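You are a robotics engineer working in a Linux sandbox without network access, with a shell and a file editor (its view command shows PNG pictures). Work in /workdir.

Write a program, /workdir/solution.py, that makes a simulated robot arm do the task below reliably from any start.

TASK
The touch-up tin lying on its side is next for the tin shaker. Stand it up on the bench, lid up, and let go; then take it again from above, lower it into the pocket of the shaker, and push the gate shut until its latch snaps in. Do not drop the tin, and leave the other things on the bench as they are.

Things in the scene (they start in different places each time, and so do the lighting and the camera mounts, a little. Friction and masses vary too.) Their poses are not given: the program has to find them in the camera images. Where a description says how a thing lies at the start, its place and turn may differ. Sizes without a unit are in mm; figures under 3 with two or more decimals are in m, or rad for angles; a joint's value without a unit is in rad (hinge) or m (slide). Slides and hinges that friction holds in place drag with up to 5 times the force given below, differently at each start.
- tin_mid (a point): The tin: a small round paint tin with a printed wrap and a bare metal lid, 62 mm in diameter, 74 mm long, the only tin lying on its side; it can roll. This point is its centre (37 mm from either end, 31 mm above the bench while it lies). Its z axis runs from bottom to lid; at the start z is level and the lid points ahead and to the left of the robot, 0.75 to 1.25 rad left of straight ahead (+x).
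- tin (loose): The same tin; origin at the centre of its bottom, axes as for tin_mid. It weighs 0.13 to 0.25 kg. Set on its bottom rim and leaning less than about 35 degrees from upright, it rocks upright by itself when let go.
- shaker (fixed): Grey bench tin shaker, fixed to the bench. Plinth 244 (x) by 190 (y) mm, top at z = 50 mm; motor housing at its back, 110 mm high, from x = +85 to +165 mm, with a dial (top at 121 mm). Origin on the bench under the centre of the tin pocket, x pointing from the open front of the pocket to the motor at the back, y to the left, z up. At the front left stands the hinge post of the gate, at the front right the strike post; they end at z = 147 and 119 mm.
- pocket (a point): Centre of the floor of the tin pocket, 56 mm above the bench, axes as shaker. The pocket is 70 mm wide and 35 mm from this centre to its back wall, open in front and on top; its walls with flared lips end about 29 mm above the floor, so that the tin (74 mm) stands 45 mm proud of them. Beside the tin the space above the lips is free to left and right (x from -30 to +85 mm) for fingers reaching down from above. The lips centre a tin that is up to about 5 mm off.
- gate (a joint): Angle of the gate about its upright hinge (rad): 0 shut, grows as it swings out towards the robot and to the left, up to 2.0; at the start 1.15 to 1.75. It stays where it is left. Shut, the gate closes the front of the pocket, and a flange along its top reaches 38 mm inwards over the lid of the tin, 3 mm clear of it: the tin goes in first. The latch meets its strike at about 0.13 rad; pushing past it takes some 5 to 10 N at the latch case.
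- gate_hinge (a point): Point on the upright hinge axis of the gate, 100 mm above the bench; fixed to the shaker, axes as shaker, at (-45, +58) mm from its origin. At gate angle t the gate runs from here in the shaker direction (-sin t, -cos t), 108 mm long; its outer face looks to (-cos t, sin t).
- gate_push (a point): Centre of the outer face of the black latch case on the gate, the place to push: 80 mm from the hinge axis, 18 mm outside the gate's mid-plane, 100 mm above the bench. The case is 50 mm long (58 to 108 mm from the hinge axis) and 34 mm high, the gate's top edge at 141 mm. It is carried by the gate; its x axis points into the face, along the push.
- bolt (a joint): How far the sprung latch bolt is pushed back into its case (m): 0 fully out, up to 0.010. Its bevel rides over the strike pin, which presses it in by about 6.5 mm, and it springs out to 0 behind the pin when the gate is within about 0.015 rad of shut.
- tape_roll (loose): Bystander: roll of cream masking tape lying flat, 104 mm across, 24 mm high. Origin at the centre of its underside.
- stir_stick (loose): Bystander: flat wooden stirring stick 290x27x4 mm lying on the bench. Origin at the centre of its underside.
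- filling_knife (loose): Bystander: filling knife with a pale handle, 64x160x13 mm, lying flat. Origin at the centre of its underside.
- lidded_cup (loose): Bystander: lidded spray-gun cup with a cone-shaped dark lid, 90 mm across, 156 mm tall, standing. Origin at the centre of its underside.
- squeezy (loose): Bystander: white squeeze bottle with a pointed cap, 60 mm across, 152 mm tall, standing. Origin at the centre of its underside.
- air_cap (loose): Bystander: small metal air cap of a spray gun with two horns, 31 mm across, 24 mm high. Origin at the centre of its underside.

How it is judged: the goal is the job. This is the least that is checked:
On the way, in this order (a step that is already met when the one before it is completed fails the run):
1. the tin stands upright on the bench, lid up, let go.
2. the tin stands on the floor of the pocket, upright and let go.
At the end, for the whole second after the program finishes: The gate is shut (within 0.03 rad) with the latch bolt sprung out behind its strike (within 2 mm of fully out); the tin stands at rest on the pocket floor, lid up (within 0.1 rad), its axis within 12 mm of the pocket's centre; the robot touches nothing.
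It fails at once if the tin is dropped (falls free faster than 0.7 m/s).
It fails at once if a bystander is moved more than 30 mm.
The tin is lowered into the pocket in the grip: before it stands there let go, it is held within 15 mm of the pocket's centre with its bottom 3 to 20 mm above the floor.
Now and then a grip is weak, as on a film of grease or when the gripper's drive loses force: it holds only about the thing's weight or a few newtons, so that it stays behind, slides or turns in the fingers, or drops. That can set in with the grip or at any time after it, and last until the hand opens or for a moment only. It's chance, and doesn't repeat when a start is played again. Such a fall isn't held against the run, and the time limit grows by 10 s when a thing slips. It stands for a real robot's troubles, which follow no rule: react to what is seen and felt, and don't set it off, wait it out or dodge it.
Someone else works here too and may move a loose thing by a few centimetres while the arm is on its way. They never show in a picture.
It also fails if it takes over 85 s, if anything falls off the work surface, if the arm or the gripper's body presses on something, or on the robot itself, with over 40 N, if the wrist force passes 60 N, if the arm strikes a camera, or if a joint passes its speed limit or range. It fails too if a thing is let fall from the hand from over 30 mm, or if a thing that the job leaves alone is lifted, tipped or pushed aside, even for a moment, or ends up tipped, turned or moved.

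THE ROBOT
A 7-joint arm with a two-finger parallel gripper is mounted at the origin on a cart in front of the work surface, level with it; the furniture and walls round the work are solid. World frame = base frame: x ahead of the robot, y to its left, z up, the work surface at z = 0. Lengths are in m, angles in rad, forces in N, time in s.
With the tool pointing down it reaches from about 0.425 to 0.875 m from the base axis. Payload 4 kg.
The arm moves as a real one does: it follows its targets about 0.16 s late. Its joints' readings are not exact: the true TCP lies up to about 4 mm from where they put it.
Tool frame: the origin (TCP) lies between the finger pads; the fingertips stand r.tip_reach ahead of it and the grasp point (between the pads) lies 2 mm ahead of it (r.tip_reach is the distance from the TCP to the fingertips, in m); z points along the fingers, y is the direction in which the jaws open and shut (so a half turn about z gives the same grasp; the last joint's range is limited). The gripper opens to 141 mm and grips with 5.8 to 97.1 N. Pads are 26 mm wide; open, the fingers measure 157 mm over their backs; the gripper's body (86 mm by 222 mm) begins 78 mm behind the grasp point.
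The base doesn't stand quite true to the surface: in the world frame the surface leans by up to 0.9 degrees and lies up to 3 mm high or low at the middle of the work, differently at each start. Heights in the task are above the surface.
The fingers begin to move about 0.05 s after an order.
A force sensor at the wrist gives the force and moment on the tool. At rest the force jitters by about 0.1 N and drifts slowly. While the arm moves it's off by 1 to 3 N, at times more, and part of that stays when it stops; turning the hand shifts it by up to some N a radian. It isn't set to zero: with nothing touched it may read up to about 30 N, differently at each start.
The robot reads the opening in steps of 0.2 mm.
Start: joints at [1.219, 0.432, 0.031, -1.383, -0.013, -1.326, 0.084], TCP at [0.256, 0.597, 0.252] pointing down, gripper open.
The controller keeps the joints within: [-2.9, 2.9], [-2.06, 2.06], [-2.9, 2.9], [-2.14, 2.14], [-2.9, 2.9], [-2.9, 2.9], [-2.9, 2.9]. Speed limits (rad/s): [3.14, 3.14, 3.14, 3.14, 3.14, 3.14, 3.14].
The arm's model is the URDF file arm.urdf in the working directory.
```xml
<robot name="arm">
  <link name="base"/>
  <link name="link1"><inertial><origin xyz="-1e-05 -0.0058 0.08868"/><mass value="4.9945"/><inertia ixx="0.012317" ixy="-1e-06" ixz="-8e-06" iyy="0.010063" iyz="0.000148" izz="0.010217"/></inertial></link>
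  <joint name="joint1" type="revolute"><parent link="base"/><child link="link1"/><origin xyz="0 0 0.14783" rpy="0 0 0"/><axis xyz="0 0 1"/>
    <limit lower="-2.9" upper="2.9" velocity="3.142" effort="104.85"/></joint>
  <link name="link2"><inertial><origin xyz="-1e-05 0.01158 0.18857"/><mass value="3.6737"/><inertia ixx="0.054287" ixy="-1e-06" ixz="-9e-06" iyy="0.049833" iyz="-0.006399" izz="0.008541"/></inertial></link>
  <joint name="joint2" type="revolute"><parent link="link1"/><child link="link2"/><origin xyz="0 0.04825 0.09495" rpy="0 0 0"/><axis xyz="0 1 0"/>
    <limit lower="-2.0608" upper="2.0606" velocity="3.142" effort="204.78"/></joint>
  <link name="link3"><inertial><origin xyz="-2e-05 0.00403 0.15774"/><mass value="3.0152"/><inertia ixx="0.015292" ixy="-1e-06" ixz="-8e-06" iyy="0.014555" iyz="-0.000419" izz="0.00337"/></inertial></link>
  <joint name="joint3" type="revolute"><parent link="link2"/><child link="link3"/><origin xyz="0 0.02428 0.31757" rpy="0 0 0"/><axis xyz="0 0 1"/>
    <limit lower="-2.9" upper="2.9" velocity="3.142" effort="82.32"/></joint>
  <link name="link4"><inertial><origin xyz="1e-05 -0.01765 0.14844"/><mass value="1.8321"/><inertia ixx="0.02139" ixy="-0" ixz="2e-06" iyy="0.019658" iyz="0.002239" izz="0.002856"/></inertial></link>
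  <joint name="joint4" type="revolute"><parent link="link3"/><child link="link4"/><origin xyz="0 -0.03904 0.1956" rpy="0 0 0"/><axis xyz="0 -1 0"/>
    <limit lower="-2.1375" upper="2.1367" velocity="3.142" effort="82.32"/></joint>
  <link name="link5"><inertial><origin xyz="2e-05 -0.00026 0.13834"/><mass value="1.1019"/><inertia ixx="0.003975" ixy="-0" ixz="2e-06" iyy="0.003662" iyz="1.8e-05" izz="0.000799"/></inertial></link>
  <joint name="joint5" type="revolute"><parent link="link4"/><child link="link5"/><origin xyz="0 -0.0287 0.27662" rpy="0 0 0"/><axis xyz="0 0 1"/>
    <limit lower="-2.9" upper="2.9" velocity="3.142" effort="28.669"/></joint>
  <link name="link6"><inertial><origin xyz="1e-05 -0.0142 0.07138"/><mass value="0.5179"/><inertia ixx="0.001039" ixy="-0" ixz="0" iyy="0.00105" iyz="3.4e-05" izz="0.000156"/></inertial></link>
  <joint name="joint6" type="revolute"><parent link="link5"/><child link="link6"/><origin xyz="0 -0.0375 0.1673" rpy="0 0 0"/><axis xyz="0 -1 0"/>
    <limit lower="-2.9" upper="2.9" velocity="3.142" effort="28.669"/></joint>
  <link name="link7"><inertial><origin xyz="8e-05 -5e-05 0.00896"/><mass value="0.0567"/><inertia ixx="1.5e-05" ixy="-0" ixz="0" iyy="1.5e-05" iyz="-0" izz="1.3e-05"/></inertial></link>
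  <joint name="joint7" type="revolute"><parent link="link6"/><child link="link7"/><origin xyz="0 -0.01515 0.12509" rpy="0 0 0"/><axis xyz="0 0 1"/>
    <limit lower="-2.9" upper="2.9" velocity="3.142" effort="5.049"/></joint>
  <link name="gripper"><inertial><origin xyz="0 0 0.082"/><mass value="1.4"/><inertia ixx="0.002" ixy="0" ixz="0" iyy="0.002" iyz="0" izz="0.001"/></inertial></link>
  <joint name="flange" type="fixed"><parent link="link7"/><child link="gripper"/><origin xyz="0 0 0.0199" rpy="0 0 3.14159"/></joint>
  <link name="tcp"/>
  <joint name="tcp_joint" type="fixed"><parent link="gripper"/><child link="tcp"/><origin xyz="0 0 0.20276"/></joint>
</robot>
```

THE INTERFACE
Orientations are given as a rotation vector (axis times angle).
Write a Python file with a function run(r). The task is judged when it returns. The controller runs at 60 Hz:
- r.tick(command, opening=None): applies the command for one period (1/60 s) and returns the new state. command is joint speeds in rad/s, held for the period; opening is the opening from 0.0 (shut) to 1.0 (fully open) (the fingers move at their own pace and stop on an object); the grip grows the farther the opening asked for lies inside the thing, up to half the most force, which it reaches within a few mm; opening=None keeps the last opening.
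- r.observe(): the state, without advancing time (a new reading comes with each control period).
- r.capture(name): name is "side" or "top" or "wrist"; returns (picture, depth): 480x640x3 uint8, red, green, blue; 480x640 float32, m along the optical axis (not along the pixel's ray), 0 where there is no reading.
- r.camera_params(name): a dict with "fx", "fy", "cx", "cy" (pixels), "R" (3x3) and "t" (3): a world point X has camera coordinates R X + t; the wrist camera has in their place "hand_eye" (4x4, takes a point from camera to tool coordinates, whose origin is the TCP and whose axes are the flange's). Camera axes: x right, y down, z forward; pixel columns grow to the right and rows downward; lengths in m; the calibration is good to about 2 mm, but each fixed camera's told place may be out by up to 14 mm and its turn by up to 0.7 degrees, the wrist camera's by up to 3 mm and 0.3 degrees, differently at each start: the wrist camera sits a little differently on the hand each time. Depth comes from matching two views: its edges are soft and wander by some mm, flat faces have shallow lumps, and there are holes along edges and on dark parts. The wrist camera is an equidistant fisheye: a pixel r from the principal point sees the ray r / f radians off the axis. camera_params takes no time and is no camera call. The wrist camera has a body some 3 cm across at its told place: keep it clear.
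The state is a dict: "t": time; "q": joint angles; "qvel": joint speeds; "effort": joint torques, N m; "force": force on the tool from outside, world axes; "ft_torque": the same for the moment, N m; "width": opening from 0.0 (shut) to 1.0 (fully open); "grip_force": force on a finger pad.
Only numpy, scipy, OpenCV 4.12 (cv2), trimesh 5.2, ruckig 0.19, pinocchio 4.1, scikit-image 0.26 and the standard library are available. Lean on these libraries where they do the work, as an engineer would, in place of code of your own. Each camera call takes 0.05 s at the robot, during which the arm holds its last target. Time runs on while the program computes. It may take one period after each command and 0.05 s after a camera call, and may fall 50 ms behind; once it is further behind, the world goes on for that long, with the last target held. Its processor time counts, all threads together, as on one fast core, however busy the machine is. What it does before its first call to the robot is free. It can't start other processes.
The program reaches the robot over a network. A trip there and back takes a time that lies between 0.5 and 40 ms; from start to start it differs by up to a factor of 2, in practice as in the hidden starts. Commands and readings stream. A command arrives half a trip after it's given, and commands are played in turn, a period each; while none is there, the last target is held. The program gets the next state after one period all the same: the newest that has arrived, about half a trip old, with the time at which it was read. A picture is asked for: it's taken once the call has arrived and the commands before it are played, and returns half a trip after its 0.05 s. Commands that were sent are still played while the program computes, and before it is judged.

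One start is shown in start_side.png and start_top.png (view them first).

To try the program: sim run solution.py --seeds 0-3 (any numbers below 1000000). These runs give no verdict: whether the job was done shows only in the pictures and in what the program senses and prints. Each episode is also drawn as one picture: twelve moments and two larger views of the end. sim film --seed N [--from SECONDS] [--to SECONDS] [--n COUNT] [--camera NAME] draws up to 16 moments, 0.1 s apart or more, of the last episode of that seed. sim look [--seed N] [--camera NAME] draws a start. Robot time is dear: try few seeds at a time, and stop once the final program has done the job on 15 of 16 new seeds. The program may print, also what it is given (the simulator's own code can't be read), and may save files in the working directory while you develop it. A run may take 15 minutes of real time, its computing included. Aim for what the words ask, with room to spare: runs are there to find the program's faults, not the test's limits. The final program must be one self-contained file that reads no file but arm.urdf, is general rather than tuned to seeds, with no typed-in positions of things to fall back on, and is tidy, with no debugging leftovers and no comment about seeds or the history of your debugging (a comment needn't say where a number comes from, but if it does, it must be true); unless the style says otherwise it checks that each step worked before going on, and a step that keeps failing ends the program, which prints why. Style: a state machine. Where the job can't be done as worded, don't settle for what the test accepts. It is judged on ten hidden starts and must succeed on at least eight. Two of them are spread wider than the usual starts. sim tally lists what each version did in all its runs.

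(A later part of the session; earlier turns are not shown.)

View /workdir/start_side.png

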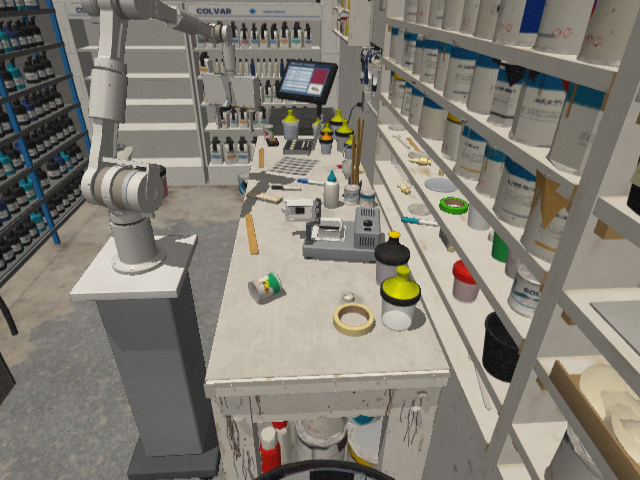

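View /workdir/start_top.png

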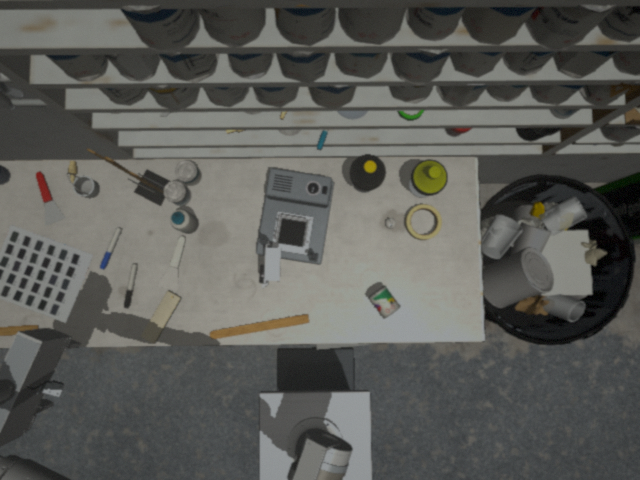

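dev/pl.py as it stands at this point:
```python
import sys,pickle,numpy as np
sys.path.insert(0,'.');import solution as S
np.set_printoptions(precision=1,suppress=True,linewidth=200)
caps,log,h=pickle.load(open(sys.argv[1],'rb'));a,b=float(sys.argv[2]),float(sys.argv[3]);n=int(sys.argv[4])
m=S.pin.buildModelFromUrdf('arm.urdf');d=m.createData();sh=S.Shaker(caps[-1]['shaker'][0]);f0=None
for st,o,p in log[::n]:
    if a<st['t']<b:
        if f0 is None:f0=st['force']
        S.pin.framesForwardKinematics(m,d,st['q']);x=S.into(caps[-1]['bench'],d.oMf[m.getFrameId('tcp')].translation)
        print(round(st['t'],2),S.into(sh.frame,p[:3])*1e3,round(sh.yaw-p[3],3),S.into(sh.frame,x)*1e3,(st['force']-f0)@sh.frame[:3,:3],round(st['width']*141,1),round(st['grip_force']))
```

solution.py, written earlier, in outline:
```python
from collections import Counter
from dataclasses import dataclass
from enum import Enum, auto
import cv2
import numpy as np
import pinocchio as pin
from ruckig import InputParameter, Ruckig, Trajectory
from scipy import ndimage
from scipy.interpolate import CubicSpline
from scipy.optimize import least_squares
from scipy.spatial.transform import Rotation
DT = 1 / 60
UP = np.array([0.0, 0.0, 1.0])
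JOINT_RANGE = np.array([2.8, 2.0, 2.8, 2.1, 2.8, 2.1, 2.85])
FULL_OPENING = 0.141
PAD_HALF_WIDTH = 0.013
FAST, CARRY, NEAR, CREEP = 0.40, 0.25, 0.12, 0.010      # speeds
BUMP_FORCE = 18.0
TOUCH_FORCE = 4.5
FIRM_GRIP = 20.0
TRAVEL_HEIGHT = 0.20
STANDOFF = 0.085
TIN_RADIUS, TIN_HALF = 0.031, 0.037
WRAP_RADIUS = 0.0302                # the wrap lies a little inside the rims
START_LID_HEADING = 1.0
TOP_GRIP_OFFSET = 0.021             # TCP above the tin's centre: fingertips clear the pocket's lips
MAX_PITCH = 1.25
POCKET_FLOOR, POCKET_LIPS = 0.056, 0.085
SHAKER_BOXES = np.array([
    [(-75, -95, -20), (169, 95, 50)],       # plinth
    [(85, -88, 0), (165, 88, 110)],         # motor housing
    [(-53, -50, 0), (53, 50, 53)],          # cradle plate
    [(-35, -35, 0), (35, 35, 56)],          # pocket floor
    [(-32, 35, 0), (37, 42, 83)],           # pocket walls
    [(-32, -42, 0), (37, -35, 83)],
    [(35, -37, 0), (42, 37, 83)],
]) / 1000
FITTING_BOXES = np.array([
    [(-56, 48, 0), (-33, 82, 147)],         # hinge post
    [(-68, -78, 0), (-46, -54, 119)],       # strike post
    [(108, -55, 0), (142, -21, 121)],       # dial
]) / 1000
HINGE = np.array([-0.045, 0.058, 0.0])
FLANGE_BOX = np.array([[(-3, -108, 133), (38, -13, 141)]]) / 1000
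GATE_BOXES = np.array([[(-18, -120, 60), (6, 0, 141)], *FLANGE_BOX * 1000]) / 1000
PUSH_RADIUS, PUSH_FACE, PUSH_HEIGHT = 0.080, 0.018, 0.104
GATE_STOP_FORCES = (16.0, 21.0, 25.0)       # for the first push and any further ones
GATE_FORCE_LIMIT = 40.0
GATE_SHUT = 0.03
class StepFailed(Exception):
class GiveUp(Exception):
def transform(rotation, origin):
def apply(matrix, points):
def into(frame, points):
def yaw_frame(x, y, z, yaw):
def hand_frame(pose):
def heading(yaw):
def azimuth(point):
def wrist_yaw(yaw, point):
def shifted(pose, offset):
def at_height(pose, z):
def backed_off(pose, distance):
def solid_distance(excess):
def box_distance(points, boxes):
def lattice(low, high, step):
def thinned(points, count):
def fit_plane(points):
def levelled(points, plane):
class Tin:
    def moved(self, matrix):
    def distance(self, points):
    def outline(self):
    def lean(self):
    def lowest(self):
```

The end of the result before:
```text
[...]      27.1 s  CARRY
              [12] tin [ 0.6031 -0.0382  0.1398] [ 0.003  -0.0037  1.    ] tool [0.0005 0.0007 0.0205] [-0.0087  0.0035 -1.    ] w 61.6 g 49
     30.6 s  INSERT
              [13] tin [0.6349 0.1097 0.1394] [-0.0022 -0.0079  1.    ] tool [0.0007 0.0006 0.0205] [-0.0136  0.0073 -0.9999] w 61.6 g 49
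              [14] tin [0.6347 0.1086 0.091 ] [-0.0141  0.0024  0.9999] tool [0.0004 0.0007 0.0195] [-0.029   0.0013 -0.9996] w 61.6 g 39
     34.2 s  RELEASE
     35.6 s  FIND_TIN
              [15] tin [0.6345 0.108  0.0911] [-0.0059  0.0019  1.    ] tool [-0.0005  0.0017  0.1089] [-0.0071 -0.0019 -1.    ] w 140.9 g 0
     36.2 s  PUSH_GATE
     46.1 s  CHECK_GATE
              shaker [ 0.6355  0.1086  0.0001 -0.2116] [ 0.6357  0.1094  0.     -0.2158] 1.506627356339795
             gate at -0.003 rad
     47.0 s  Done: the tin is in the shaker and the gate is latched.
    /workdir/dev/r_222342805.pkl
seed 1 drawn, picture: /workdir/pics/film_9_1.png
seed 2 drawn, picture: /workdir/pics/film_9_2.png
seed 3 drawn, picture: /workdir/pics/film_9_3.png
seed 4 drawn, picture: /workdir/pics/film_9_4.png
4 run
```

```bash
cd /workdir; wc -l solution.py; cat > dev/mp.py <<'E'
import sys,pickle,numpy as np,cv2
outs=[]
for f in sys.argv[1:]:
    caps,log,h=pickle.load(open(f,'rb'))
    c=cv2.applyColorMap((np.sqrt(np.clip(h/.2,0,1))*255).astype('u1'),cv2.COLORMAP_TURBO);c[h<-.01]=0
    outs.append(cv2.resize(c[170::-1,340:60:-1],None,fx=4,fy=4,interpolation=0))
cv2.imwrite('dev/a.png',np.vstack(outs))
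E
python dev/mp.py dev/r_222275275.pkl dev/r_222345086.pkl; python dev/pl.py dev/r_222345086.pkl 47 55 6; python dev/pl.py dev/r_222342805.pkl 33 34.6 4;  python dev/pl.py dev/r_222342805.pkl 41.5 46 6
```

View /workdir/dev/a.png

```text
1084 solution.py
47.1 [-128.6  105.   200.2] 1.498 [-130.6   99.5  200.6] [0. 0. 0.] 0.4 0
47.2 [-128.6  105.1  200.1] 1.499 [-131.4  101.6  200.4] [ 0.  -0.5  0.4] 0.4 0
47.3 [-128.6  105.1  200.1] 1.499 [-130.8  102.9  200.3] [ 0.6 -0.5  0.8] 0.4 0
47.4 [-128.6  105.1  200.1] 1.499 [-130.1  103.6  200. ] [ 0.9 -1.1  1. ] 0.4 0
47.5 [-128.6  105.1  198.8] 1.499 [-129.7  104.1  199.8] [ 0.5 -0.8  1.2] 0.4 0
47.6 [-128.6  105.1  192.1] 1.499 [-129.2  104.7  199. ] [ 0.3 -1.1  1.4] 0.4 0
47.7 [-128.6  105.1  180.7] 1.499 [-127.8  105.7  195.9] [ 0.2 -0.2  3. ] 0.4 0
47.8 [-128.6  105.1  168.7] 1.499 [-127.   105.9  186.6] [ 0.6 -0.7  1.4] 0.4 0
47.9 [-128.6  105.1  156.7] 1.499 [-128.1  105.5  174.6] [ 0.1 -0.2  1.4] 0.4 0
48.0 [-128.6  105.1  144.7] 1.499 [-128.7  105.3  162.4] [ 0.7 -1.1  0.4] 0.4 0
48.1 [-128.6  105.1  132.7] 1.499 [-129.   105.2  150.2] [ 1.6 -1.3  1. ] 0.4 0
48.2 [-128.6  105.1  120.7] 1.499 [-129.1  105.1  138.2] [-0.  -0.7 -0. ] 0.4 0
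48.3 [-128.6  105.1  110. ] 1.499 [-129.2  105.   126.2] [ 0.4 -0.2  1.4] 0.4 0
48.4 [-128.6  105.1  104.7] 1.499 [-129.4  104.9  115.1] [ 1.5 -0.1  1.2] 0.4 0
48.5 [-128.6  105.1  104. ] 1.499 [-129.6  104.7  107.6] [ 0.8 -0.4  0.5] 0.4 0
48.6 [-128.5  104.3  104. ] 1.499 [-129.4  104.8  104.7] [ 0.9 -0.7  0.4] 0.4 0
48.7 [-127.7   99.7  104. ] 1.499 [-129.2  104.5  103.9] [ 0.7 -0.   0.9] 0.4 0
48.8 [-126.7   93.8  104. ] 1.5 [-128.9  101.5  102.7] [ 0.9 -0.2  0.6] 0.4 0
48.9 [-125.9   88.7  104. ] 1.5 [-128.7   96.4  101.2] [ 0.5 -0.   0.3] 0.4 0
49.0 [-125.7   87.2  104. ] 1.5 [-127.8   91.5  101.5] [ 0.1 -0.3  0.9] 0.4 0
49.1 [-125.7   87.2  104. ] 1.5 [-126.9   88.4  102.1] [ 0.3 -0.5  1. ] 0.4 0
49.2 [-126.1   86.1  104. ] 1.504 [-126.1   86.7  102.7] [ 0.7 -0.4  0.8] 0.4 0
49.3 [-127.1   82.8  104. ] 1.491 [-126.2   85.8  103.1] [ 1.1 -0.1  0.5] 0.4 0
49.4 [-128.6   77.5  104. ] 1.43 [-127.5   85.1  103.4] [2.4 1.3 0.3] 0.4 1
49.5 [-129.7   71.5  104. ] 1.359 [-128.8   80.5  103.5] [ 1.8  0.6 -1. ] 0.4 1
49.6 [-130.5   65.4  104. ] 1.288 [-130.    75.   103.5] [ 1.9  1.6 -0.3] 0.4 1
49.7 [-130.8   59.3  104. ] 1.216 [-130.9   69.1  103.6] [ 1.6  2.8 -0.3] 0.4 1
49.8 [-130.7   53.2  104. ] 1.145 [-131.4   63.1  103.6] [ 1.1  2.  -0.5] 0.4 1
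49.9 [-130.1   47.1  104. ] 1.073 [-131.5   57.   103.6] [1.2 1.2 0. ] 0.4 1
50.0 [-129.1   41.   104. ] 1.002 [-131.2   50.9  103.6] [ 1.7  0.9 -0.3] 0.4 1
50.1 [-127.7   35.1  104. ] 0.931 [-130.5   44.9  103.6] [ 1.2  0.4 -0.8] 0.4 1
50.2 [-125.8   29.2  104. ] 0.859 [-129.3   38.9  103.7] [1.2 0.5 0.2] 0.4 1
50.3 [-123.6   23.5  104. ] 0.788 [-127.7   33.   103.7] [0.7 1.  0.9] 0.4 1
50.4 [-120.9   18.   104. ] 0.716 [-125.7   27.3  103.7] [0.5 0.5 0.4] 0.4 1
50.5 [-117.9   12.7  104. ] 0.645 [-123.3   21.6  103.7] [ 0.2  1.7 -0.3] 0.4 1
50.6 [-114.4    7.6  104. ] 0.573 [-120.5   16.3  103.6] [1.  1.2 0.6] 0.4 1
50.7 [-110.7    2.8  104. ] 0.502 [-117.3   11.1  103.6] [0.9 0.2 0.6] 0.4 1
50.8 [-106.6   -1.8  104. ] 0.431 [-114.2    5.9  103.6] [-0.1  1.1  1. ] 0.4 1
50.9 [-102.1   -6.   104. ] 0.359 [-111.3    0.7  103.5] [0.1 0.9 0.5] 0.4 1
51.0 [-97.7  -9.7 104. ] 0.291 [-107.8   -4.1  104.1] [-0.1  0.6  0.6] 0.4 1
51.1 [-94.3 -12.2 104. ] 0.242 [-103.8   -8.3  104.4] [ 0.6  0.6 -0.5] 0.4 1
51.2 [-92.9 -13.2 104. ] 0.223 [-100.1  -11.5  104.5] [-0.1  0.1 -0.6] 0.4 1
51.3 [-92.7 -13.3 104. ] 0.22 [-97.8 -13.3 104.5] [-0.   0.   0.1] 0.4 1
51.4 [-92.7 -13.3 104. ] 0.22 [-96.7 -14.2 104.5] [-0.3 -1.1  2.1] 0.4 1
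51.5 [-92.7 -13.3 104. ] 0.22 [-95.5 -14.5 104.2] [-0.5 -1.9  2.3] 0.4 1
51.6 [-92.7 -13.3 104. ] 0.22 [-95.  -14.5 103.8] [-0.6 -1.7  2.2] 0.4 1
51.7 [-92.5 -13.4 104. ] 0.217 [-94.7 -14.4 103.5] [-0.6 -1.9  2.3] 0.4 1
51.8 [-91.6 -14.1 104. ] 0.204 [-94.3 -14.3 103.4] [-1.2 -1.8  1.8] 0.4 1
51.9 [-90.5 -14.7 104. ] 0.19 [-93.5 -14.7 103.3] [-1.2 -1.6  1.9] 0.4 1
52.0 [-89.5 -15.4 104. ] 0.176 [-92.4 -15.1 103.3] [-1.1 -1.7  1.5] 0.4 1
52.1 [-88.4 -16.  104. ] 0.161 [-91.2 -15.7 103.2] [-0.2 -2.1  1.2] 0.4 1
52.2 [-87.4 -16.6 104. ] 0.147 [-90.  -16.1 103.3] [-0.6 -1.6  1.2] 0.4 1
52.3 [-86.3 -17.2 104. ] 0.133 [-88.7 -16.6 103.3] [-1.2 -2.2  0.4] 0.4 1
52.4 [-85.2 -17.8 104. ] 0.118 [-87.5 -17.  103.3] [-1.3 -2.3  0.2] 0.4 1
52.5 [-84.2 -18.3 104. ] 0.104 [-86.1 -17.5 103.4] [-1.1 -2.5  0.6] 0.4 1
52.6 [-83.1 -18.9 104. ] 0.09 [-85.1 -18.  103.4] [-1.2 -2.2  0.4] 0.4 1
52.7 [-82.  -19.4 104. ] 0.076 [-84.9 -18.3 103.4] [-4.1 -1.7  2.7] 0.4 2
52.8 [-80.8 -19.9 104. ] 0.061 [-84.1 -18.7 103.4] [-4.5 -1.9  3.1] 0.4 3
52.9 [-79.7 -20.5 104. ] 0.047 [-83.1 -19.3 103.4] [-4.6 -1.6  3.5] 0.4 3
53.0 [-78.6 -20.9 104. ] 0.033 [-82.2 -19.7 103.4] [-4.4 -1.4  4.2] 0.4 3
53.1 [-77.5 -21.4 104. ] 0.018 [-81.3 -20.2 103.4] [-5.2 -1.3  4.2] 0.4 3
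53.2 [-76.3 -21.9 104. ] 0.004 [-79.6 -20.8 103.4] [-2.  -1.6  0.8] 0.4 1
53.3 [-75.2 -22.3 104. ] -0.01 [-77.8 -21.4 103.4] [-1.4 -1.9 -0.2] 0.4 1
53.4 [-74.  -22.7 104. ] -0.024 [-75.5 -21.9 103.9] [-0.3 -1.2  2.2] 0.4 1
53.5 [-72.9 -23.1 104. ] -0.039 [-74.8 -22.3 103.9] [-2.7 -1.3  3.7] 0.4 2
53.6 [-71.7 -23.5 104. ] -0.053 [-74.9 -22.4 103.9] [-6.4 -0.3  7.9] 0.4 4
53.7 [-70.6 -23.9 104. ] -0.067 [-75.  -22.7 103.9] [-9.1 -0.3 11.5] 0.4 5
53.8 [-69.4 -24.3 104. ] -0.082 [-75.  -22.9 103.8] [-11.7   0.5  14.2] 0.4 7
53.9 [-68.2 -24.6 104. ] -0.096 [-75.1 -23.1 103.8] [-14.7   0.1  17.2] 0.4 8
54.0 [-67.  -24.9 104. ] -0.11 [-75.2 -23.3 103.8] [-17.7  -0.2  20.1] 0.4 10
54.1 [-65.8 -25.2 104. ] -0.124 [-75.2 -23.5 103.8] [-20.8   0.   22.9] 0.4 11
54.2 [-64.6 -25.5 104. ] -0.139 [-75.3 -23.7 103.8] [-23.6  -0.   25.8] 0.4 13
54.3 [-63.5 -25.8 104. ] -0.153 [-75.3 -23.9 103.8] [-26.5  -0.2  28.5] 0.4 14
54.4 [-65.2 -25.4 104. ] -0.132 [-75.4 -24.1 103.8] [-28.6  -0.   31.5] 0.4 16
54.5 [-66.  -25.5 104. ] -0.132 [-75.4 -24.1 103.8] [-28.2   0.2  30.5] 0.4 15
54.6 [-71.1 -26.2 104. ] -0.132 [-75.4 -23.9 103.7] [-26.4  -1.2  28.9] 0.4 14
54.7 [-78.8 -27.2 104. ] -0.132 [-75.6 -24.  103.7] [-15.7  -0.4  20.1] 0.4 9
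54.8 [-84.1 -27.9 104. ] -0.132 [-75.8 -24.1 103.2] [-2.3  0.8  3.3] 0.4 2
54.9 [-85. -28. 104.] -0.132 [-77.1 -25.5 103. ] [ 1.7 -1.3  1.4] 0.4 0
33.04 [ -0.4   0.6 117.5] 0.0 [ -0.7   0.5 118.4] [0. 0. 0.] 61.6 39
33.11 [ -0.4   0.6 116.9] 0.0 [ -0.7   0.5 117.8] [-0.1  0.   0.1] 61.6 39
33.17 [ -0.4   0.6 116.2] 0.0 [ -0.7   0.5 117.1] [-0.2  0.3  0.1] 61.6 39
33.24 [ -0.4   0.6 115.5] 0.0 [ -0.7   0.4 116.5] [-0.1  0.2  0.1] 61.6 39
33.31 [ -0.4   0.6 114.9] 0.0 [ -0.7   0.4 115.8] [0.1 0.2 0.1] 61.6 39
33.38 [ -0.4   0.6 114.2] 0.0 [ -0.7   0.5 115.1] [-0.1  0.2 -0.1] 61.6 39
33.44 [ -0.4   0.6 113.5] 0.0 [ -0.7   0.4 114.4] [ 0.1  0.2 -0.1] 61.6 39
33.51 [ -0.4   0.6 112.9] 0.0 [ -0.7   0.4 113.8] [-0.1  0.5 -0.1] 61.6 39
33.58 [ -0.4   0.6 112.2] 0.0 [ -0.8   0.4 113.1] [-0.1  0.3 -0.1] 61.6 39
33.64 [ -0.4   0.6 111.5] 0.0 [ -0.7   0.5 112.4] [ 0.2  0.  -0. ] 61.6 39
33.71 [ -0.4   0.6 110.9] 0.0 [ -0.8   0.5 111.8] [-0.   0.1  1.9] 61.6 39
33.77 [ -0.4   0.6 110.2] 0.0 [ -1.3   0.5 111.5] [0.  0.7 2.3] 61.6 39
33.84 [ -0.4   0.6 109.5] 0.0 [ -1.4   0.5 111.3] [-0.3  1.   5.5] 61.6 39
33.91 [ -0.4   0.6 109.2] 0.0 [ -1.1   0.5 110.9] [-0.4  0.8  5.5] 61.6 39
33.98 [ -0.4   0.6 112.1] 0.0 [ -0.9   0.5 110.5] [-0.1  0.6  4.5] 61.6 39
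34.04 [ -0.4   0.6 112.1] 0.0 [ -0.9   0.6 110.5] [-0.   0.6  3.8] 61.6 39
34.11 [ -0.4   0.6 112.1] 0.0 [ -0.9   0.6 110.5] [-0.   0.5  3.8] 61.6 39
34.17 [ -0.4   0.6 112.1] 0.0 [ -0.9   0.6 110.5] [-0.   0.4  4. ] 61.6 39
34.43 [ -0.4   0.6 112.1] 0.0 [ -0.9   0.5 110.5] [-0.   0.5  3.8] 61.6 39
34.5 [ -0.4   0.6 112.1] 0.0 [ -0.7   0.6 110.2] [ 0.2 -0.1  1.4] 66.5 0
34.57 [ -0.4   0.6 112.1] 0.0 [  0.1   0.7 110.4] [1.3 0.4 1.5] 74.8 0
41.57 [-111.1    3.3  104. ] 0.51 [-119.6   12.7  103.4] [0. 0. 0.] 0.4 0
41.67 [-107.    -1.3  104. ] 0.438 [-116.1    7.6  103.4] [-1.2  0.6  0.8] 0.4 0
41.77 [-102.6   -5.6  104. ] 0.367 [-112.4    2.9  103.3] [-0.1  0.3  1.6] 0.4 0
41.87 [-98.1  -9.4 104. ] 0.298 [-108.3   -1.6  103.4] [-0.2  0.1  0.3] 0.4 0
41.97 [-94.6 -12.  104. ] 0.246 [-104.6   -6.   104.4] [-0.3  0.5  1.1] 0.4 0
42.07 [-93.  -13.1 104. ] 0.224 [-101.    -9.5  104.7] [-0.2 -0.1 -0.3] 0.4 0
42.17 [-92.7 -13.3 104. ] 0.22 [-98.4 -11.5 104.9] [ 0.  -0.5  0.2] 0.4 0
42.27 [-92.7 -13.3 104. ] 0.22 [-96.7 -12.5 104.8] [-0.4 -1.3  1.4] 0.4 0
42.37 [-92.7 -13.3 104. ] 0.22 [-95.2 -12.9 104.5] [-0.8 -0.8  1.6] 0.4 0
42.47 [-92.7 -13.3 104. ] 0.22 [-94.4 -13.2 104.1] [-0.4 -0.7  1.4] 0.4 0
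42.57 [-92.5 -13.4 104. ] 0.217 [-94.  -13.3 103.8] [-0.4 -0.6  1.4] 0.4 0
42.67 [-91.6 -14.1 104. ] 0.204 [-93.6 -13.5 103.6] [-0.5 -0.8  1.9] 0.4 0
42.77 [-90.5 -14.7 104. ] 0.19 [-92.7 -14.  103.5] [-0.  -0.7  1.3] 0.4 0
42.87 [-89.5 -15.4 104. ] 0.176 [-91.5 -14.7 103.4] [ 0.3 -0.5  1.2] 0.4 0
42.97 [-88.4 -16.  104. ] 0.161 [-90.3 -15.4 103.4] [-0.7 -0.8  0.9] 0.4 0
43.07 [-87.4 -16.6 104. ] 0.147 [-89.1 -16.  103.4] [-0.6 -0.6  1.3] 0.4 0
43.17 [-86.3 -17.2 104. ] 0.133 [-88.2 -16.5 103.4] [-0.9 -0.9  0.8] 0.4 0
43.27 [-85.2 -17.8 104. ] 0.118 [-87.5 -17.  103.4] [-1.7 -1.5  1.4] 0.4 1
43.37 [-84.2 -18.3 104. ] 0.104 [-87.3 -17.2 103.4] [-4.2 -0.5  3.6] 0.4 2
43.47 [-83.1 -18.9 104. ] 0.09 [-86.2 -17.7 103.4] [-5.1 -0.3  4. ] 0.4 2
43.57 [-82.  -19.4 104. ] 0.076 [-85.1 -18.3 103.4] [-4.9 -0.1  4.8] 0.4 3
43.67 [-80.8 -19.9 104. ] 0.061 [-83.9 -18.9 103.3] [-6.7 -0.1  5.6] 0.4 3
43.77 [-79.7 -20.5 104. ] 0.047 [-82.5 -19.4 103.4] [-3.3 -0.2  1.9] 0.4 2
43.87 [-78.6 -20.9 104. ] 0.033 [-80.4 -20.3 103.4] [-0.7 -0.3 -0.5] 0.4 0
43.97 [-77.5 -21.4 104. ] 0.018 [-78.  -21.7 103.6] [ 0.9 -0.8  0.4] 0.4 0
44.07 [-76.3 -21.9 104. ] 0.004 [-77.7 -22.  103.5] [-1.5 -1.1  2. ] 0.4 1
44.17 [-75.2 -22.3 104. ] -0.01 [-77.5 -22.2 103.5] [-3.6 -1.4  4.7] 0.4 2
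44.27 [-74.  -22.7 104. ] -0.024 [-77.5 -22.3 103.5] [-7.4 -1.   6.8] 0.4 4
44.37 [-72.9 -23.1 104. ] -0.039 [-77.6 -22.5 103.5] [-10.1  -1.    9.8] 0.4 5
44.47 [-71.7 -23.5 104. ] -0.053 [-77.7 -22.7 103.4] [-12.9  -0.8  12.4] 0.4 6
44.57 [-70.6 -23.9 104. ] -0.067 [-77.7 -22.9 103.4] [-15.7  -1.   15.3] 0.4 8
44.67 [-69.4 -24.3 104. ] -0.082 [-77.8 -23.1 103.4] [-17.8  -1.1  17.6] 0.4 9
44.77 [-71.9 -23.5 104. ] -0.051 [-77.8 -23.2 103.4] [-19.   -1.4  18.5] 0.4 10
44.87 [-73.9 -23.6 104. ] -0.051 [-77.8 -23.1 103.4] [-18.4  -1.7  17.9] 0.4 9
44.97 [-80.4 -23.9 104. ] -0.051 [-77.8 -23.  103.4] [-14.1  -2.7  16.2] 0.4 7
45.07 [-87.9 -24.3 104. ] -0.051 [-78.  -22.9 102.8] [-2.7 -1.2  3.1] 0.4 1
45.17 [-91.6 -24.5 104. ] -0.051 [-80.2 -23.  102.5] [ 1.  -0.5 -0.2] 0.4 0
45.27 [-91.9 -24.5 104. ] -0.051 [-88.1 -25.  102.6] [-1.8 -2.2  1.2] 0.4 0
45.37 [-91.9 -24.5 105.3] -0.051 [-91.  -24.2 102.9] [ 0.  -0.6  0.9] 0.4 0
45.47 [-91.9 -24.5 112.4] -0.051 [-91.4 -24.3 104. ] [-0.1 -1.1  0.4] 0.4 0
45.57 [-91.9 -24.5 128.1] -0.051 [-92.2 -24.6 107.8] [ 0.3 -1.2 -1.5] 0.4 0
45.67 [-91.9 -24.5 149.3] -0.051 [-94.8 -26.3 119.4] [-0.9 -1.7 -0.9] 0.4 0
45.77 [-91.9 -24.5 171.1] -0.051 [-93.3 -26.  137.7] [ 0.  -1.2 -0.3] 0.4 0
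45.87 [-91.9 -24.5 188.5] -0.051 [-91.9 -25.3 158.5] [ 0.5 -2.   1.1] 0.4 0
45.97 [-91.9 -24.5 197.6] -0.051 [-91.6 -24.9 177.4] [-0.1 -0.7  1.9] 0.4 0
```

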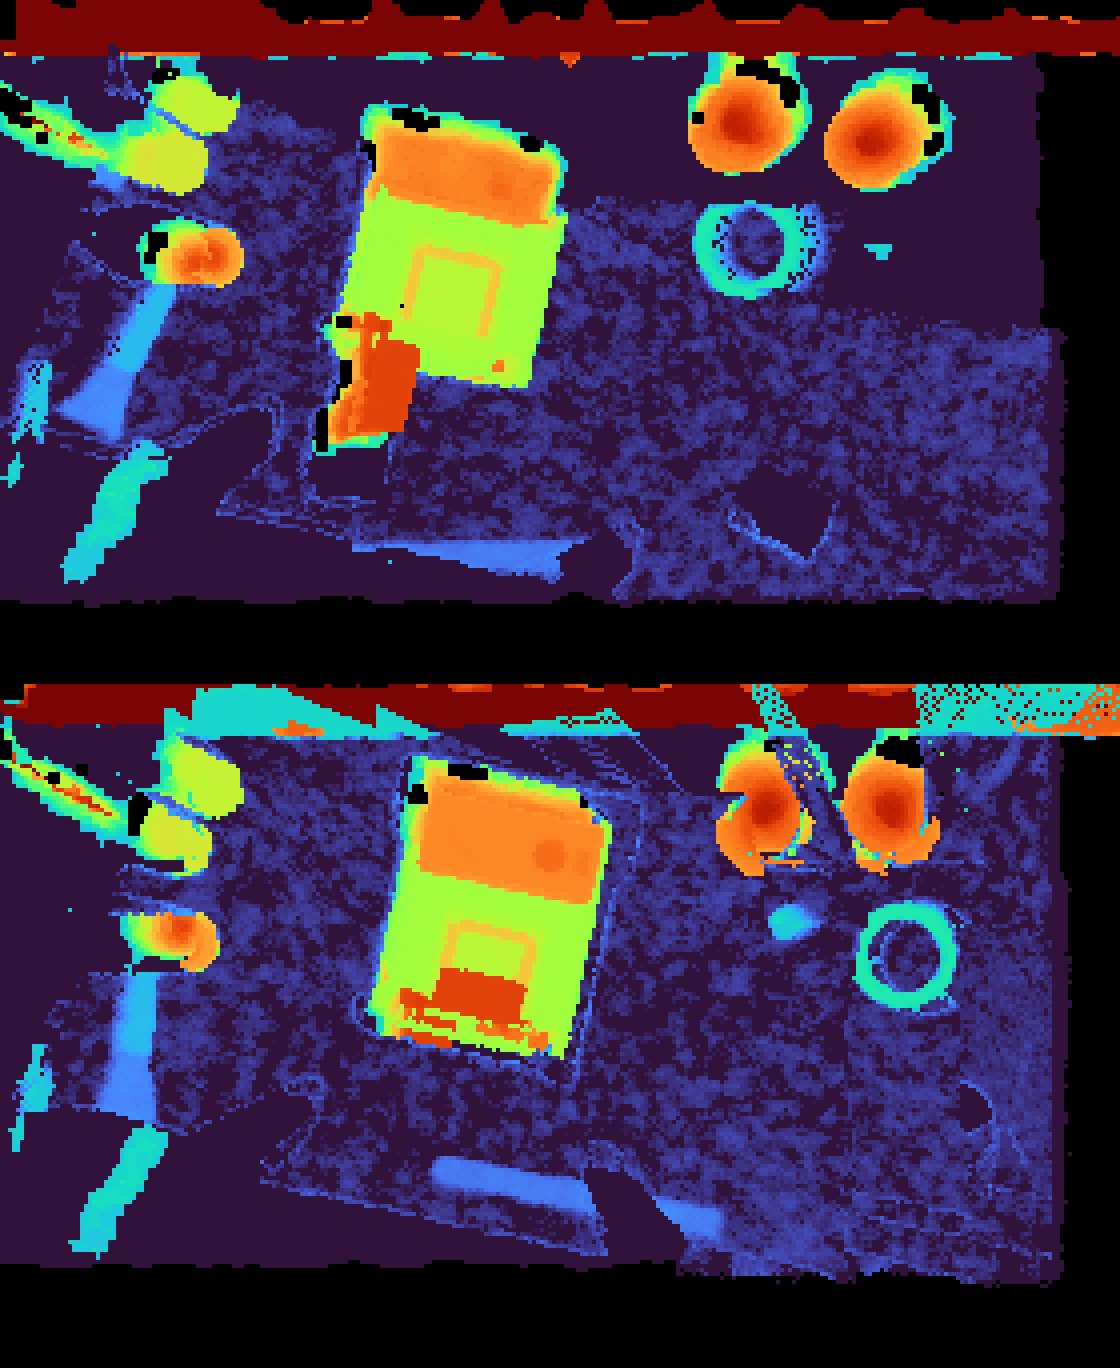

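```bash
cd /workdir; cat > dev/t3.py <<'E'
import sys,numpy as np
sys.path.insert(0,'.');import solution as S
from solution import *
np.set_printoptions(precision=2,suppress=True,linewidth=200)
class R:
    def observe(s):return dict(q=np.array([1.219, 0.432, 0.031, -1.383, -0.013, -1.326, 0.084]),force=np.zeros(3))
a=Arm(R(),pin.buildModelFromUrdf('arm.urdf'));S.JOINT_RANGE[3]=2.6
l=a.plan([np.array([.5,.1,.21,-.2,0]),np.array([.42,-.2,.2,-.2,0])]);a.pose=l[-1].poses[-1];a.q=l[-1].joints[-1]
for c,hd in(((.379,-.222),1.095),((.36,-.17),1.25),((.36,-.3),1.25),((.36,-.17),.75)):
  for flip in(0,1):
    for p in(-.3,0,.2,.35,.5,.66,.82,1.0):
        pose=np.r_[c,.031,hd-np.pi*flip,p*(1-2*flip)]
        l=a.plan([backed_off(pose,.085),pose]);print(c,hd,flip,p,l and l[-1].joints[-1])
E
python dev/t3.py
```

```text
(0.379, -0.222) 1.095 0 -0.3 [-0.68  0.37  0.03 -2.08  0.41 -0.79 -2.06]
(0.379, -0.222) 1.095 0 0 [-0.42  0.33  0.   -2.16 -0.   -0.66 -1.52]
(0.379, -0.222) 1.095 0 0.2 [-0.27  0.34 -0.01 -2.19 -0.31 -0.67 -1.11]
(0.379, -0.222) 1.095 0 0.35 [-0.16  0.38 -0.02 -2.2  -0.5  -0.73 -0.86]
(0.379, -0.222) 1.095 0 0.5 [-0.06  0.44 -0.02 -2.19 -0.63 -0.82 -0.67]
(0.379, -0.222) 1.095 0 0.66 [ 0.02  0.52 -0.02 -2.18 -0.73 -0.93 -0.51]
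(0.379, -0.222) 1.095 0 0.82 [ 0.09  0.61 -0.02 -2.14 -0.79 -1.05 -0.39]
(0.379, -0.222) 1.095 0 1.0 [ 0.15  0.72 -0.03 -2.1  -0.82 -1.19 -0.29]
(0.379, -0.222) 1.095 1 -0.3 [-0.61  0.39 -0.06 -2.06  0.45 -0.8   1.04]
(0.379, -0.222) 1.095 1 0 [-0.31  0.35 -0.14 -2.13  0.08 -0.67  1.55]
(0.379, -0.222) 1.095 1 0.2 [-0.2   0.36 -0.09 -2.18 -0.27 -0.67  1.99]
(0.379, -0.222) 1.095 1 0.35 [-0.1   0.39 -0.09 -2.19 -0.46 -0.72  2.25]
(0.379, -0.222) 1.095 1 0.5 [-0.01  0.45 -0.08 -2.18 -0.61 -0.81  2.45]
(0.379, -0.222) 1.095 1 0.66 [ 0.06  0.52 -0.06 -2.17 -0.71 -0.92  2.62]
(0.379, -0.222) 1.095 1 0.82 [ 0.11  0.61 -0.05 -2.14 -0.78 -1.04  2.74]
(0.379, -0.222) 1.095 1 1.0 [ 0.16  0.73 -0.03 -2.1  -0.82 -1.18  2.85]
(0.36, -0.17) 1.25 0 -0.3 [-0.6   0.33  0.03 -2.16  0.41 -0.78 -2.14]
(0.36, -0.17) 1.25 0 0 [-0.33  0.26  0.01 -2.25 -0.   -0.63 -1.57]
(0.36, -0.17) 1.25 0 0.2 [-0.16  0.28  0.   -2.3  -0.34 -0.63 -1.12]
(0.36, -0.17) 1.25 0 0.35 [-0.04  0.31 -0.   -2.32 -0.54 -0.69 -0.84]
(0.36, -0.17) 1.25 0 0.5 [ 0.06  0.37 -0.01 -2.31 -0.68 -0.78 -0.62]
(0.36, -0.17) 1.25 0 0.66 [ 0.16  0.46 -0.01 -2.3  -0.77 -0.89 -0.45]
(0.36, -0.17) 1.25 0 0.82 [ 0.24  0.56 -0.01 -2.27 -0.82 -1.01 -0.32]
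(0.36, -0.17) 1.25 0 1.0 [ 0.3   0.68 -0.01 -2.23 -0.85 -1.14 -0.21]
(0.36, -0.17) 1.25 1 -0.3 [-0.54  0.34 -0.06 -2.14  0.44 -0.79  0.97]
(0.36, -0.17) 1.25 1 0 [-0.23  0.29 -0.11 -2.23  0.05 -0.63  1.52]
(0.36, -0.17) 1.25 1 0.2 [-0.1   0.29 -0.06 -2.29 -0.31 -0.63  1.99]
(0.36, -0.17) 1.25 1 0.35 [ 0.    0.32 -0.05 -2.31 -0.52 -0.68  2.28]
(0.36, -0.17) 1.25 1 0.5 [ 0.09  0.38 -0.04 -2.31 -0.67 -0.77  2.51]
(0.36, -0.17) 1.25 1 0.66 [ 0.17  0.46 -0.02 -2.3  -0.77 -0.89  2.69]
(0.36, -0.17) 1.25 1 0.82 [ 0.23  0.56 -0.01 -2.27 -0.82 -1.01  2.82]
(0.36, -0.17) 1.25 1 1.0 None
(0.36, -0.3) 1.25 0 -0.3 [-0.82  0.45  0.04 -1.95  0.32 -0.9  -2.26]
(0.36, -0.3) 1.25 0 0 [-0.6   0.37  0.01 -2.09 -0.01 -0.69 -1.84]
(0.36, -0.3) 1.25 0 0.2 [-0.43  0.35 -0.02 -2.18 -0.34 -0.61 -1.43]
(0.36, -0.3) 1.25 0 0.35 [-0.31  0.37 -0.05 -2.23 -0.6  -0.62 -1.1 ]
(0.36, -0.3) 1.25 0 0.5 [-0.21  0.41 -0.07 -2.26 -0.82 -0.67 -0.81]
(0.36, -0.3) 1.25 0 0.66 [-0.11  0.48 -0.07 -2.28 -0.98 -0.77 -0.57]
(0.36, -0.3) 1.25 0 0.82 [-0.02  0.57 -0.08 -2.28 -1.08 -0.89 -0.39]
(0.36, -0.3) 1.25 0 1.0 [ 0.06  0.69 -0.08 -2.26 -1.13 -1.02 -0.24]
(0.36, -0.3) 1.25 1 -0.3 [-0.74  0.47 -0.07 -1.93  0.38 -0.92  0.83]
(0.36, -0.3) 1.25 1 0 [-0.51  0.39 -0.1  -2.07  0.06 -0.69  1.24]
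(0.36, -0.3) 1.25 1 0.2 [-0.35  0.37 -0.12 -2.16 -0.28 -0.61  1.66]
(0.36, -0.3) 1.25 1 0.35 [-0.24  0.39 -0.13 -2.21 -0.55 -0.6   2.  ]
(0.36, -0.3) 1.25 1 0.5 [-0.15  0.43 -0.13 -2.25 -0.79 -0.65  2.31]
(0.36, -0.3) 1.25 1 0.66 [-0.08  0.49 -0.1  -2.28 -0.97 -0.76  2.57]
(0.36, -0.3) 1.25 1 0.82 [-0.02  0.57 -0.08 -2.28 -1.08 -0.89  2.76]
(0.36, -0.3) 1.25 1 1.0 None
(0.36, -0.17) 0.75 0 -0.3 [-0.58  0.26 -0.01 -2.25  0.52 -0.62 -1.77]
(0.36, -0.17) 0.75 0 0 [-0.32  0.27 -0.01 -2.25  0.   -0.63 -1.07]
(0.36, -0.17) 0.75 0 0.2 [-0.18  0.32 -0.   -2.21 -0.24 -0.74 -0.75]
(0.36, -0.17) 0.75 0 0.35 [-0.1   0.39 -0.   -2.17 -0.35 -0.85 -0.58]
(0.36, -0.17) 0.75 0 0.5 [-0.03  0.46  0.   -2.12 -0.42 -0.97 -0.47]
(0.36, -0.17) 0.75 0 0.66 [ 0.03  0.56  0.   -2.06 -0.47 -1.1  -0.38]
(0.36, -0.17) 0.75 0 0.82 [ 0.08  0.66  0.01 -2.   -0.5  -1.23 -0.31]
(0.36, -0.17) 0.75 0 1.0 [ 0.12  0.78  0.01 -1.92 -0.53 -1.37 -0.26]
(0.36, -0.17) 0.75 1 -0.3 [-0.56  0.27 -0.04 -2.25  0.53 -0.62  1.36]
(0.36, -0.17) 0.75 1 0 [-0.22  0.29 -0.11 -2.23  0.05 -0.63  2.02]
(0.36, -0.17) 0.75 1 0.2 [-0.13  0.33 -0.06 -2.2  -0.21 -0.74  2.37]
(0.36, -0.17) 0.75 1 0.35 [-0.05  0.4  -0.06 -2.16 -0.32 -0.85  2.53]
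(0.36, -0.17) 0.75 1 0.5 [ 0.02  0.48 -0.05 -2.11 -0.4  -0.96  2.65]
(0.36, -0.17) 0.75 1 0.66 [ 0.07  0.57 -0.04 -2.05 -0.45 -1.09  2.74]
(0.36, -0.17) 0.75 1 0.82 [ 0.11  0.67 -0.04 -1.99 -0.48 -1.22  2.81]
(0.36, -0.17) 0.75 1 1.0 None
```

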